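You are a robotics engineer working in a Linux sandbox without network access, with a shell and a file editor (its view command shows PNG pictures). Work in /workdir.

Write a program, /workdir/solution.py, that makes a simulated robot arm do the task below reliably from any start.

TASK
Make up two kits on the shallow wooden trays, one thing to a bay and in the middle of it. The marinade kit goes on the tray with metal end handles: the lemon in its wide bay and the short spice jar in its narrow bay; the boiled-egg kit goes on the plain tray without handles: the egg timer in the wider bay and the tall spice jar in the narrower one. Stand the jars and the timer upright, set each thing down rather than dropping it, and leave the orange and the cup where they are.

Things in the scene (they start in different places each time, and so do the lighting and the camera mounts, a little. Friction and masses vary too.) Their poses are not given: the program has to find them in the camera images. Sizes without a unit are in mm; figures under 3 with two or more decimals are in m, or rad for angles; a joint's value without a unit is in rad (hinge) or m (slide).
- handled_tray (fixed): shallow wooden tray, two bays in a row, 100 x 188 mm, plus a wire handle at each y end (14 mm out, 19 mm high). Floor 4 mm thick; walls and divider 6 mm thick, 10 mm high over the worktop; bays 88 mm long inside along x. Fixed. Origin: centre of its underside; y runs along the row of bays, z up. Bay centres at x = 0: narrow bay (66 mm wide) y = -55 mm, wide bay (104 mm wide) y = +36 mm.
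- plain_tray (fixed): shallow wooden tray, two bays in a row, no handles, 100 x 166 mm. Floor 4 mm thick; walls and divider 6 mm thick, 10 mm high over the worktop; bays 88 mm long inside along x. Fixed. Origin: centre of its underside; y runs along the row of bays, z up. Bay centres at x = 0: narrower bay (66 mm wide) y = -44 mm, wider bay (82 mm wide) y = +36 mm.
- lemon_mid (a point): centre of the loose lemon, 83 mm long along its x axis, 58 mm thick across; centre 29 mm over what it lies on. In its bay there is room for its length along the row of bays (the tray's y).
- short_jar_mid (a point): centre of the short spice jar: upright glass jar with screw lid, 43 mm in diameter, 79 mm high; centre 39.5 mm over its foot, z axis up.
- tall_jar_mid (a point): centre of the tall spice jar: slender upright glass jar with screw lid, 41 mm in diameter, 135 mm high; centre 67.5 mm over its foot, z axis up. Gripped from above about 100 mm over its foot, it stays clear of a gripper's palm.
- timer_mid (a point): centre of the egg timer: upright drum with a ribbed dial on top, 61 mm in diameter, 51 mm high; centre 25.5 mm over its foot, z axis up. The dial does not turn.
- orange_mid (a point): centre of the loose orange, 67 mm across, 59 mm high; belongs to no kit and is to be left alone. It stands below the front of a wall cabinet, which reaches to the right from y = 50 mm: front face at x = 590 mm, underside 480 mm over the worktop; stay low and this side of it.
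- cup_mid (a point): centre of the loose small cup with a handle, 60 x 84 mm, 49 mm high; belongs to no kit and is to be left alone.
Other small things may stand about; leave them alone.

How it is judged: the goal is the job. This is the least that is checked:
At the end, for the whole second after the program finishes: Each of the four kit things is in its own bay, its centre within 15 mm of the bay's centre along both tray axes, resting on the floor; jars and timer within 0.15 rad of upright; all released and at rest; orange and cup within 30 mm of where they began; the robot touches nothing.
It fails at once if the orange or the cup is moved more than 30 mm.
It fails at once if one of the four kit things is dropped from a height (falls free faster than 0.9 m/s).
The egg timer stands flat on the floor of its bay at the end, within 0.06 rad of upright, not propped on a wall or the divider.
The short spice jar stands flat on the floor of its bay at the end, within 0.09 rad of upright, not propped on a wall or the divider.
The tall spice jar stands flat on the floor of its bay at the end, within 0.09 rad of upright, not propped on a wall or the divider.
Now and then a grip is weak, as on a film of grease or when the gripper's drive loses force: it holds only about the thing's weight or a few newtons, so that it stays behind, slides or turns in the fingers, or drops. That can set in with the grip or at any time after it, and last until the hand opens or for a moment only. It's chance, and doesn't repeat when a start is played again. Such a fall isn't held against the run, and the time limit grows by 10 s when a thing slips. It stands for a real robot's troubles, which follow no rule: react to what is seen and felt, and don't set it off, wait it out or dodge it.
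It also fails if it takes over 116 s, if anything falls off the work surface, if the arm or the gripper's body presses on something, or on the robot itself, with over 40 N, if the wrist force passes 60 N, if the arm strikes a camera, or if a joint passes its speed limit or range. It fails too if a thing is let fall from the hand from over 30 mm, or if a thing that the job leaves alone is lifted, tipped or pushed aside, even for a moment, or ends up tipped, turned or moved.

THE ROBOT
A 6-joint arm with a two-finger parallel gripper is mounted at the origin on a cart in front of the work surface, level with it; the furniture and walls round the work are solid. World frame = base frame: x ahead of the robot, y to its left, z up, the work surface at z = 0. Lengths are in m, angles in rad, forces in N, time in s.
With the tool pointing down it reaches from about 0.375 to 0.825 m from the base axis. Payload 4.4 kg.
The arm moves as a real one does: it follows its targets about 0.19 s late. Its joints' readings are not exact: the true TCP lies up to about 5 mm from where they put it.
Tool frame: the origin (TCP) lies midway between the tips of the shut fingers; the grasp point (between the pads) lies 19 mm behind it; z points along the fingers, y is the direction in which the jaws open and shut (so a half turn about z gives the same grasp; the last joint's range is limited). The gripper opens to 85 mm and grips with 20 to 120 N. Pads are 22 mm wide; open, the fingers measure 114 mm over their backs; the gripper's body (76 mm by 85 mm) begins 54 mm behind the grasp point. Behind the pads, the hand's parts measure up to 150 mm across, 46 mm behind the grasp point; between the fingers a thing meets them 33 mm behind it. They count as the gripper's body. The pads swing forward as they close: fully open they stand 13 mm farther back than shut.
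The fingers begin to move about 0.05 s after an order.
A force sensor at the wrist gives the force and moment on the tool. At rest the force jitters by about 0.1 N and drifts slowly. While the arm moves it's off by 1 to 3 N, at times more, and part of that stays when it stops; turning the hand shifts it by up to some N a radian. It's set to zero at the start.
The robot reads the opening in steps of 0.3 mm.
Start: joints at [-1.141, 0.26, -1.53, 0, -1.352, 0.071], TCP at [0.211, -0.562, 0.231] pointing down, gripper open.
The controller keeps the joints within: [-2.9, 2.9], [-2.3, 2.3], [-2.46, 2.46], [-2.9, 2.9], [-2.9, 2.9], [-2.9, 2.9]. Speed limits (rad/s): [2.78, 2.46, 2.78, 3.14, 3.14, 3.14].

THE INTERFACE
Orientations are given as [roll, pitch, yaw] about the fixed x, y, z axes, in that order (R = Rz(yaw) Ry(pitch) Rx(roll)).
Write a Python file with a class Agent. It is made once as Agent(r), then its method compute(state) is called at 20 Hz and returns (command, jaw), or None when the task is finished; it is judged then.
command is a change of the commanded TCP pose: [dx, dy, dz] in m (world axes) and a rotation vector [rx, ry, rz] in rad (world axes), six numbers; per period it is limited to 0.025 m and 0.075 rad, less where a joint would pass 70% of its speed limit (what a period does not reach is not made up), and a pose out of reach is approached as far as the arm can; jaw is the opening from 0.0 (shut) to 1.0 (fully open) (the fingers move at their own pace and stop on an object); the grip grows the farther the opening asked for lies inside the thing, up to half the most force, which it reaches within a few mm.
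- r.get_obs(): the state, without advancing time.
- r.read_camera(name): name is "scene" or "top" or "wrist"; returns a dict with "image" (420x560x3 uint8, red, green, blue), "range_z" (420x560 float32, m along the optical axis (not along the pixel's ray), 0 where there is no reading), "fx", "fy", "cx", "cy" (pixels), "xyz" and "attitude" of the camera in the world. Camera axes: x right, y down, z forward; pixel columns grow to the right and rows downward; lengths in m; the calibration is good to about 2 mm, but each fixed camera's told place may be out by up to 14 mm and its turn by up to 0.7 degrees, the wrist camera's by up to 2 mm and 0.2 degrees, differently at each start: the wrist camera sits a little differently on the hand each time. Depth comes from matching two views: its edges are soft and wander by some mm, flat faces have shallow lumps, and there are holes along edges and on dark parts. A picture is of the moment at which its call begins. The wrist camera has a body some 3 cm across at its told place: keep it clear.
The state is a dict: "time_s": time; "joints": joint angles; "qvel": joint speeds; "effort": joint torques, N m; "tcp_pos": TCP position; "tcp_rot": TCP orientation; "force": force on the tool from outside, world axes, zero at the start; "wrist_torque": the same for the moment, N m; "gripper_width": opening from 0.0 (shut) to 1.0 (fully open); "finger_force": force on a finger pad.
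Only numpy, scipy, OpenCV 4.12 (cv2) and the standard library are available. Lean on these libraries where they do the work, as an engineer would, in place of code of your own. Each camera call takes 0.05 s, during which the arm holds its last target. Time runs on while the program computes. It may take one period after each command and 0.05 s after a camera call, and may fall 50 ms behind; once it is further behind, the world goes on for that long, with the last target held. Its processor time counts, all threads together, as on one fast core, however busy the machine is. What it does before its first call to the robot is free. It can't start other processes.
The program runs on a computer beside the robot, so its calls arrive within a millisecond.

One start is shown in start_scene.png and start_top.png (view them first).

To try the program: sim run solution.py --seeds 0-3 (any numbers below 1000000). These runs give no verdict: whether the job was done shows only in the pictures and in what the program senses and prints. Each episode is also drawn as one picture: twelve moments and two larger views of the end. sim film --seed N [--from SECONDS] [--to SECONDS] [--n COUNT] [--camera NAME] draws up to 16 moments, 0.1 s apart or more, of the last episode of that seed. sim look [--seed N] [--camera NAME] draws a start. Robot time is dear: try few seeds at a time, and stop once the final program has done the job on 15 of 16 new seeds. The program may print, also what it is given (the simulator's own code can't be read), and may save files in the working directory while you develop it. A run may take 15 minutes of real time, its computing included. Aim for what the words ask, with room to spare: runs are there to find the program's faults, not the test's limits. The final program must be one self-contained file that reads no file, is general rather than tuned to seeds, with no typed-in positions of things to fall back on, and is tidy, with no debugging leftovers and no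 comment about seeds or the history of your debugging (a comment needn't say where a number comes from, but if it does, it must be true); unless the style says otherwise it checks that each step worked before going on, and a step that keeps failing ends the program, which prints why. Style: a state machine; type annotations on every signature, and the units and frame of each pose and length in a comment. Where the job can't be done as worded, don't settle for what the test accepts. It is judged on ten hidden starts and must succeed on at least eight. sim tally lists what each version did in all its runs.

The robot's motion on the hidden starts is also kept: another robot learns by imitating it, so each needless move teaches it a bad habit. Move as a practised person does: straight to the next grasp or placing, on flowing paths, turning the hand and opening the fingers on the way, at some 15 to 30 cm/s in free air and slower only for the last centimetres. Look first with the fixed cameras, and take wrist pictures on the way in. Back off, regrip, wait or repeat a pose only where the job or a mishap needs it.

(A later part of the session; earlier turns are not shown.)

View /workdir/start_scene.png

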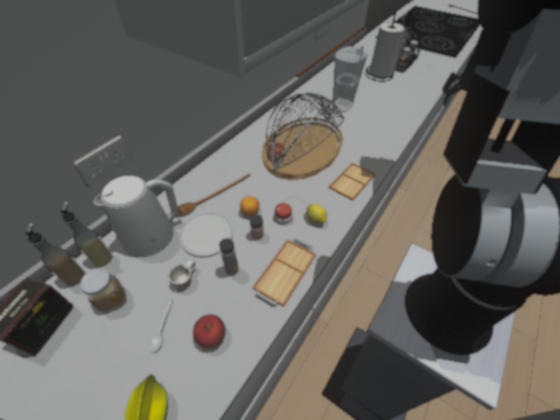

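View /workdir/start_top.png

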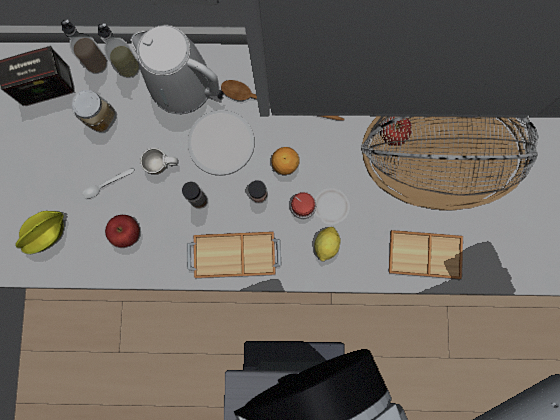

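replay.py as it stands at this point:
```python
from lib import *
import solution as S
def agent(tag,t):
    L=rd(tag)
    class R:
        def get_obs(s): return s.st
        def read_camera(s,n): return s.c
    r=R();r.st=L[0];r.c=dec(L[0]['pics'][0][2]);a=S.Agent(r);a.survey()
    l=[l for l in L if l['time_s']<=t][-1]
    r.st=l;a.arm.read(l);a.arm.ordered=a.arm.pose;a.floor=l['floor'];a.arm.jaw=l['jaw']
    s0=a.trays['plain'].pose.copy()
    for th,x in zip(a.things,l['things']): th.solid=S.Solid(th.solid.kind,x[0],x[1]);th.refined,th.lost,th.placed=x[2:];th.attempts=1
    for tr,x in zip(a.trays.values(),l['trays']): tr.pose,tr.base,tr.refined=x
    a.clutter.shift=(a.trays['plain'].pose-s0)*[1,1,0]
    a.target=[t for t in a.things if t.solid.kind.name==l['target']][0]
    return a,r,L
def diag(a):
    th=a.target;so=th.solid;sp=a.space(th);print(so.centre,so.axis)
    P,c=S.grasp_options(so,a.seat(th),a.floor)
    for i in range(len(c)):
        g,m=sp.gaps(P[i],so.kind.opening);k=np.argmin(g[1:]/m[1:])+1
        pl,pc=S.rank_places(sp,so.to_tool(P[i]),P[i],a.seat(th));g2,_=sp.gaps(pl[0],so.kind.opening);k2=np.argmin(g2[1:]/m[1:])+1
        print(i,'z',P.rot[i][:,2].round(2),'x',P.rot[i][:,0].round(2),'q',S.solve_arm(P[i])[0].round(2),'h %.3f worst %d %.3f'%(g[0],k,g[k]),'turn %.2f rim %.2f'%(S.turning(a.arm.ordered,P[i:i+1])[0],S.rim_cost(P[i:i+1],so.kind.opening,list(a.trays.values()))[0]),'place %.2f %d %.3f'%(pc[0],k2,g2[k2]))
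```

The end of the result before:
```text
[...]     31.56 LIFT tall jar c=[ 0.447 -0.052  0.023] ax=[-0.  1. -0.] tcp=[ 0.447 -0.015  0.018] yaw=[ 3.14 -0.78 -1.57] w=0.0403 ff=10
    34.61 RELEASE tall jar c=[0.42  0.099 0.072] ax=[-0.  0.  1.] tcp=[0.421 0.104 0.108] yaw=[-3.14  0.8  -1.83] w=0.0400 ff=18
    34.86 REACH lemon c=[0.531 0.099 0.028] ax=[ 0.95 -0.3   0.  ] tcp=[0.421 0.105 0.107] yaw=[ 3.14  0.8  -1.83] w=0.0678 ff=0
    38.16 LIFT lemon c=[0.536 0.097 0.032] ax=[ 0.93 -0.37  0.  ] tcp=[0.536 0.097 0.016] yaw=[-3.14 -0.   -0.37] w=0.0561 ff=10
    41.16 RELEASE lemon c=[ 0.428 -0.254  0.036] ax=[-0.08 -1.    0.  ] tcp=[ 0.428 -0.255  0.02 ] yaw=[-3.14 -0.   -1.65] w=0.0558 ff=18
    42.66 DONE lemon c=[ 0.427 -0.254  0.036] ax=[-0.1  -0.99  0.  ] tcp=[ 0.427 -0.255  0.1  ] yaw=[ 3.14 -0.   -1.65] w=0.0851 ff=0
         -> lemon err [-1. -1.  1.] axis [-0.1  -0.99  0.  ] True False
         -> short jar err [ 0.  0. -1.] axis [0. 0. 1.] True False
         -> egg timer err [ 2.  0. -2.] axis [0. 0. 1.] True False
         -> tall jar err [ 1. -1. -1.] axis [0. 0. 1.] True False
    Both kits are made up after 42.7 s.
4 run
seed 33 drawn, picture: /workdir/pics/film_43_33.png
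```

```bash
cd /workdir; cat > pv.py <<'E'
from replay import *
import sys
tag=sys.argv[1];o=[]
for t in map(float,sys.argv[2:]):
    a,r,L=agent(tag,t);l=[l for l in L if l['time_s']<=t and l['pics']][-1]
    for n,st,c in l['pics']:
        r.st=st;r.c=dec(c);v=a.picture(n);k=a.target.solid.kind
        us=v.height>.02;P=v.points[us];un=a.clutter.distance(P)>.008
        for so in a.space(a.target).solids: un&=so.distance(P)>v.tolerance
        us[us]=un;G=S.clusters(v,us);im=r.c['image'][...,::-1].copy()
        print(l['time_s'],n,k.name,st['tcp_pos'],[(t.solid.centre.round(2),t.lost) for t in a.things])
        for ix in G:
            px=v.pixels(v.points[ix])[0].round().astype(int);im[px[:,1].clip(0,419),px[:,0].clip(0,559)]=np.random.randint(0,255,3)
            print('  cl',len(ix),v.points[ix].mean(0),'col %.2f'%S.has_colour(v.colours[ix],k.colour).mean())
            for g in S.guesses(k,v.points[ix],v.floor,True):
                s=S.fit_free(g,v.points[ix],.07);print('     ',s.centre,s.axis.round(2),np.round(v.evidence(s),2),'expl %.2f'%(abs(s.distance(v.points[ix]))<v.tolerance).mean(),'res %.2f'%(1e3*abs(s.distance(v.points[ix])).mean()),'top %.2f'%S.top_end_score(v,ix,s))
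        cv2.putText(im,'%.1f'%l['time_s'],(5,20),0,.7,(0,255,255),2);o.append(im)
o+=[o[0]*0]*(-len(o)%3)
cv2.imwrite('v.png',np.vstack([np.hstack(o[i:i+3]) for i in range(0,len(o),3)]))
E
python3 pv.py 64472 15.5 17.2 19 21.5 35.3 37 39 42 45| sed 's/array//g'; cp v.png v1.png; python3 pv.py 31840 13.9 43.3 44.5 45.5 50.7 53 | sed 's/array//g'
```

View /workdir/v1.png

View /workdir/v.png

```text
15.3 wrist tall jar [ 0.5063 -0.1953  0.0949] [(([0.55, 0.21, 0.03]), False), (([0.54, 0.08, 0.04]), False), (([ 0.45, -0.14,  0.03]), False), (([ 0.51, -0.19,  0.08]), True)]
  cl 73 [ 0.4723 -0.1862  0.1254] col 0.95
      [ 0.465  -0.1668  0.0743] [-0.17 -0.19  0.97] [0.09 0.45] expl 1.00 res 0.98 top 0.00
  cl 1762 [ 0.5371 -0.22    0.0515] col 0.88
17.1 wrist tall jar [ 0.4721 -0.187   0.1838] [(([0.55, 0.21, 0.03]), False), (([0.54, 0.08, 0.04]), False), (([ 0.45, -0.14,  0.03]), False), (([ 0.51, -0.19,  0.08]), True)]
  cl 1470 [ 0.5294 -0.2459  0.0537] col 0.35
      [ 0.535  -0.2453  0.049 ] [0.61 0.68 0.41] [0.16 0.63] expl 0.33 res 12.36 top -1.00
17.1 top tall jar [ 0.472  -0.1869  0.1837] [(([0.55, 0.21, 0.03]), False), (([0.54, 0.08, 0.04]), False), (([ 0.45, -0.14,  0.03]), False), (([ 0.51, -0.19,  0.08]), True)]
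  cl 202 [ 0.4813 -0.3014  0.0446] col 0.50
      [ 0.4849 -0.3002  0.0287] [ 0.84 -0.48  0.23] [0.21 0.46] expl 0.98 res 2.65 top 0.00
      [ 0.4849 -0.3002  0.0287] [-0.84  0.48 -0.23] [0.22 0.46] expl 0.98 res 2.65 top 0.00
  cl 46 [ 0.7136 -0.4424  0.0595] col 0.02
  cl 101 [ 0.7256 -0.3078  0.0571] col 0.00
17.1 scene tall jar [ 0.472  -0.1868  0.1836] [(([0.55, 0.21, 0.03]), False), (([0.54, 0.08, 0.04]), False), (([ 0.45, -0.14,  0.03]), False), (([ 0.51, -0.19,  0.08]), True)]
  cl 335 [ 0.5143 -0.2497  0.0411] col 0.25
      [ 0.5202 -0.259   0.028 ] [ 0.62  0.78 -0.09] [0.92 0.04] expl 1.00 res 1.15 top -0.29
      [ 0.5189 -0.2606  0.0283] [-0.63 -0.77  0.12] [0.92 0.03] expl 1.00 res 1.09 top 0.39
  cl 77 [0.6149 0.3507 0.0398] col 0.38
      [0.6316 0.3512 0.0265] [ 0.07  0.34 -0.94] [0.19 0.51] expl 1.00 res 1.74 top 0.00
      [0.6318 0.3507 0.0265] [-0.09 -0.3   0.95] [0.26 0.5 ] expl 1.00 res 1.72 top 0.00
  cl 151 [0.7059 0.4928 0.0667] col 0.69
18.7167 wrist tall jar [ 0.459  -0.2603  0.1834] [(([0.55, 0.21, 0.03]), False), (([0.54, 0.08, 0.04]), False), (([ 0.45, -0.14,  0.03]), False), (([ 0.52, -0.27,  0.03]), True)]
  cl 1775 [ 0.5243 -0.262   0.056 ] col 0.29
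      [ 0.5237 -0.2805  0.0916] [-0.04 -0.41  0.91] [0.07 0.85] expl 0.21 res 20.64 top -0.00
21.2583 wrist tall jar [ 0.4588 -0.2562  0.1856] [(([0.55, 0.21, 0.03]), False), (([0.54, 0.08, 0.04]), False), (([ 0.45, -0.14,  0.03]), False), (([ 0.52, -0.26,  0.03]), True)]
  cl 1724 [ 0.524  -0.2614  0.0559] col 0.30
      [ 0.5235 -0.281   0.0927] [-0.04 -0.4   0.92] [0.08 0.84] expl 0.21 res 20.55 top -0.15
35.275 wrist short jar [ 0.444  -0.1455  0.049 ] [(([0.55, 0.22, 0.03]), False), (([ 0.42, -0.15,  0.03]), True), (([0.43, 0.16, 0.03]), False), (([ 0.51, -0.26,  0.03]), False)]
  cl 219 [ 0.3832 -0.1243  0.043 ] col 0.50
      [ 0.3848 -0.1296  0.0239] [0.34 0.94 0.04] [0.2  0.31] expl 1.00 res 0.27 top 0.00
      [ 0.382  -0.1383  0.0239] [-0.32 -0.95 -0.01] [0.18 0.26] expl 1.00 res 0.29 top 0.00
  cl 108 [ 0.4049 -0.1518  0.0766] col 0.91
      [ 0.3923 -0.1411  0.0472] [-0.17 -0.13  0.98] [0.11 0.46] expl 1.00 res 1.01 top 0.00
36.775 wrist short jar [ 0.4294 -0.1527  0.1834] [(([0.55, 0.22, 0.03]), False), (([ 0.42, -0.15,  0.03]), True), (([0.43, 0.16, 0.03]), False), (([ 0.51, -0.26,  0.03]), False)]
39.0 wrist short jar [0.5494 0.1634 0.1935] [(([0.55, 0.22, 0.03]), False), (([ 0.42, -0.15,  0.03]), True), (([0.43, 0.16, 0.03]), False), (([ 0.51, -0.26,  0.03]), False)]
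  cl 354 [0.5737 0.2261 0.0543] col 0.00
      [0.5644 0.2217 0.0395] [ 0.75  0.54 -0.38] [0.53 0.37] expl 0.97 res 1.44 top 0.00
      [0.5685 0.2239 0.0365] [-0.71 -0.27  0.65] [0.48 0.38] expl 0.96 res 1.26 top 0.00
41.8083 wrist short jar [0.646  0.4041 0.195 ] [(([0.55, 0.22, 0.03]), False), (([ 0.42, -0.15,  0.03]), True), (([0.43, 0.16, 0.03]), False), (([ 0.51, -0.26,  0.03]), False)]
  cl 81 [0.4876 0.4285 0.0463] col 0.00
      [0.4752 0.4131 0.0429] [ 0.77 -0.33 -0.54] [0.49 0.18] expl 1.00 res 0.67 top 0.00
      [0.4786 0.4111 0.041 ] [-0.66  0.47  0.59] [0.42 0.26] expl 1.00 res 0.71 top 0.00
  cl 67 [0.5792 0.2438 0.0396] col 0.00
      [0.5718 0.2251 0.0341] [ 0.77 -0.59  0.26] [0.17 0.1 ] expl 1.00 res 0.51 top 0.00
      [0.569  0.2273 0.0331] [-0.79  0.61 -0.02] [0.2  0.13] expl 1.00 res 0.46 top 0.00
  cl 106 [0.6463 0.3474 0.0497] col 0.45
      [0.6583 0.3412 0.0371] [ 0.71 -0.46 -0.53] [0.08 0.86] expl 0.87 res 2.84 top 0.00
      [0.6578 0.3418 0.0375] [-0.75  0.41  0.52] [0.09 0.87] expl 0.76 res 3.16 top 0.00
44.8083 wrist short jar [ 0.4605 -0.2956  0.1859] [(([0.55, 0.22, 0.03]), False), (([ 0.42, -0.15,  0.03]), True), (([0.43, 0.16, 0.03]), False), (([ 0.51, -0.26,  0.03]), False)]
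  cl 323 [ 0.5395 -0.3059  0.1022] col 0.55
13.6083 wrist tall jar [ 0.4644 -0.0062  0.0971] [(([0.55, 0.09, 0.03]), False), (([ 0.49, -0.12,  0.02]), False), (([0.55, 0.21, 0.03]), False), (([0.48, 0.01, 0.02]), True)]
  cl 1492 [0.4796 0.0062 0.0391] col 0.38
      [0.4801 0.0092 0.0221] [ 0.19  0.98 -0.  ] [0.58 0.19] expl 1.00 res 0.30 top 0.00
      [0.4794 0.006  0.0221] [-0.19 -0.98  0.  ] [0.6  0.17] expl 1.00 res 0.29 top 0.00
  cl 31 [ 0.6014 -0.168   0.0388] col 0.03
      [ 0.602  -0.179   0.0203] [ 0.88 -0.02  0.48] [0.11 0.24] expl 1.00 res 0.57 top 0.00
      [ 0.6023 -0.1797  0.0208] [-0.88 -0.02 -0.48] [0.11 0.24] expl 1.00 res 0.58 top 0.00
43.2167 wrist egg timer [ 0.5169 -0.0499  0.0359] [(([0.41, 0.18, 0.04]), False), (([0.42, 0.08, 0.04]), False), (([ 0.52, -0.08,  0.03]), False), (([ 0.43, -0.31,  0.07]), False)]
  cl 301 [ 0.5189 -0.1102  0.0293] col 0.95
  cl 74 [ 0.5225 -0.0875  0.0585] col 0.00
      [ 0.519  -0.0824  0.0269] [-0.05 -0.78  0.63] [0.4  0.04] expl 1.00 res 0.65 top 0.00
      [ 0.5262 -0.0857  0.0277] [ 0.63 -0.68 -0.37] [0.29 0.2 ] expl 1.00 res 0.62 top 0.00
      [ 0.5062 -0.0837  0.0316] [-0.99 -0.1   0.07] [0.64 0.24] expl 0.95 res 1.34 top 0.00
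      [ 0.5178 -0.081   0.0341] [0.2  0.89 0.42] [0.42 0.1 ] expl 1.00 res 0.29 top 0.00
      [ 0.5185 -0.0877  0.0312] [ 0.02 -0.99 -0.14] [0.75 0.04] expl 1.00 res 0.22 top 0.00
44.275 wrist egg timer [ 0.5084 -0.0637  0.061 ] [(([0.41, 0.18, 0.04]), False), (([0.42, 0.08, 0.04]), False), (([ 0.52, -0.08,  0.03]), False), (([ 0.43, -0.31,  0.07]), False)]
  cl 2684 [ 0.5154 -0.1025  0.0453] col 0.82
      [ 0.5098 -0.0837  0.0331] [ 0.24 -0.16  0.96] [0.78 0.05] expl 0.95 res 1.89 top 0.00
      [ 0.5111 -0.0829  0.0338] [ 0.98 -0.07  0.21] [0.68 0.2 ] expl 0.95 res 1.96 top -0.08
      [ 0.5056 -0.0832  0.0341] [-0.98 -0.17  0.13] [0.72 0.19] expl 0.94 res 2.12 top 0.06
      [ 0.5108 -0.0844  0.0312] [ 0.05 -1.   -0.07] [0.9  0.03] expl 1.00 res 0.62 top 0.96
      [ 0.5099 -0.0831  0.0288] [-0.04  0.99  0.15] [0.78 0.14] expl 0.94 res 1.61 top -0.96
45.175 wrist egg timer [ 0.496  -0.0816  0.0485] [(([0.41, 0.17, 0.03]), False), (([0.42, 0.08, 0.04]), False), (([ 0.51, -0.08,  0.03]), False), (([ 0.43, -0.31,  0.07]), False)]
  cl 2720 [ 0.5201 -0.0905  0.0513] col 0.56
      [ 0.5107 -0.0841  0.0325] [ 0.1  -0.22  0.97] [0.66 0.09] expl 0.94 res 1.99 top 0.00
      [ 0.5116 -0.0843  0.032 ] [ 0.93 -0.1   0.35] [0.62 0.19] expl 0.90 res 2.28 top 0.22
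      [ 0.5056 -0.0854  0.0321] [-0.95 -0.17  0.26] [0.67 0.15] expl 0.86 res 2.77 top 0.04
      [ 0.5101 -0.0857  0.0307] [ 0.06 -0.99 -0.09] [0.9  0.08] expl 1.00 res 0.52 top 0.98
      [ 0.5101 -0.0803  0.0319] [0.08 0.93 0.35] [0.99 0.01] expl 1.00 res 0.93 top -0.98
50.475 wrist egg timer [ 0.4376 -0.2393  0.0451] [(([0.41, 0.17, 0.03]), False), (([0.42, 0.08, 0.04]), False), (([ 0.43, -0.22,  0.03]), True), (([ 0.43, -0.31,  0.07]), False)]
  cl 2420 [ 0.4315 -0.2187  0.0567] col 0.35
      [ 0.4307 -0.2222  0.0347] [-0.36  0.31  0.88] [0.55 0.16] expl 0.94 res 1.82 top 0.40
      [ 0.4327 -0.2235  0.0341] [0.85 0.03 0.52] [0.64 0.09] expl 0.96 res 1.16 top -1.00
      [ 0.429  -0.2237  0.0324] [-0.96  0.02 -0.28] [0.72 0.06] expl 1.00 res 0.38 top 1.00
      [ 0.433  -0.2258  0.0352] [-0.18  0.96  0.24] [0.49 0.3 ] expl 0.87 res 2.67 top 0.38
      [ 0.4334 -0.2331  0.0355] [-0.07 -0.99  0.14] [0.51 0.41] expl 0.89 res 2.65 top -0.18
52.9 wrist egg timer [ 0.5046 -0.2109  0.1319] [(([0.41, 0.17, 0.03]), False), (([0.42, 0.08, 0.04]), False), (([ 0.43, -0.22,  0.03]), False), (([ 0.43, -0.31,  0.07]), False)]
  cl 1539 [ 0.4286 -0.221   0.0593] col 0.41
      [ 0.4376 -0.2222  0.0389] [-0.38 -0.02  0.93] [0.45 0.16] expl 0.94 res 2.01 top 0.00
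      [ 0.4378 -0.2206  0.0377] [-0.26  0.92  0.31] [0.5  0.29] expl 0.94 res 2.25 top 0.34
      [ 0.4384 -0.226   0.0367] [ 0.12 -0.99  0.04] [0.54 0.26] expl 0.93 res 2.32 top -0.33
      [ 0.4345 -0.2227  0.0361] [0.83 0.02 0.55] [0.67 0.02] expl 1.00 res 0.83 top -1.00
      [ 0.4303 -0.2222  0.0341] [-0.96 -0.   -0.28] [0.75 0.01] expl 1.00 res 0.42 top 1.00
  cl 175 [ 0.5435 -0.297   0.1425] col 0.00
  cl 91 [ 0.5724 -0.2137  0.1012] col 0.00
```

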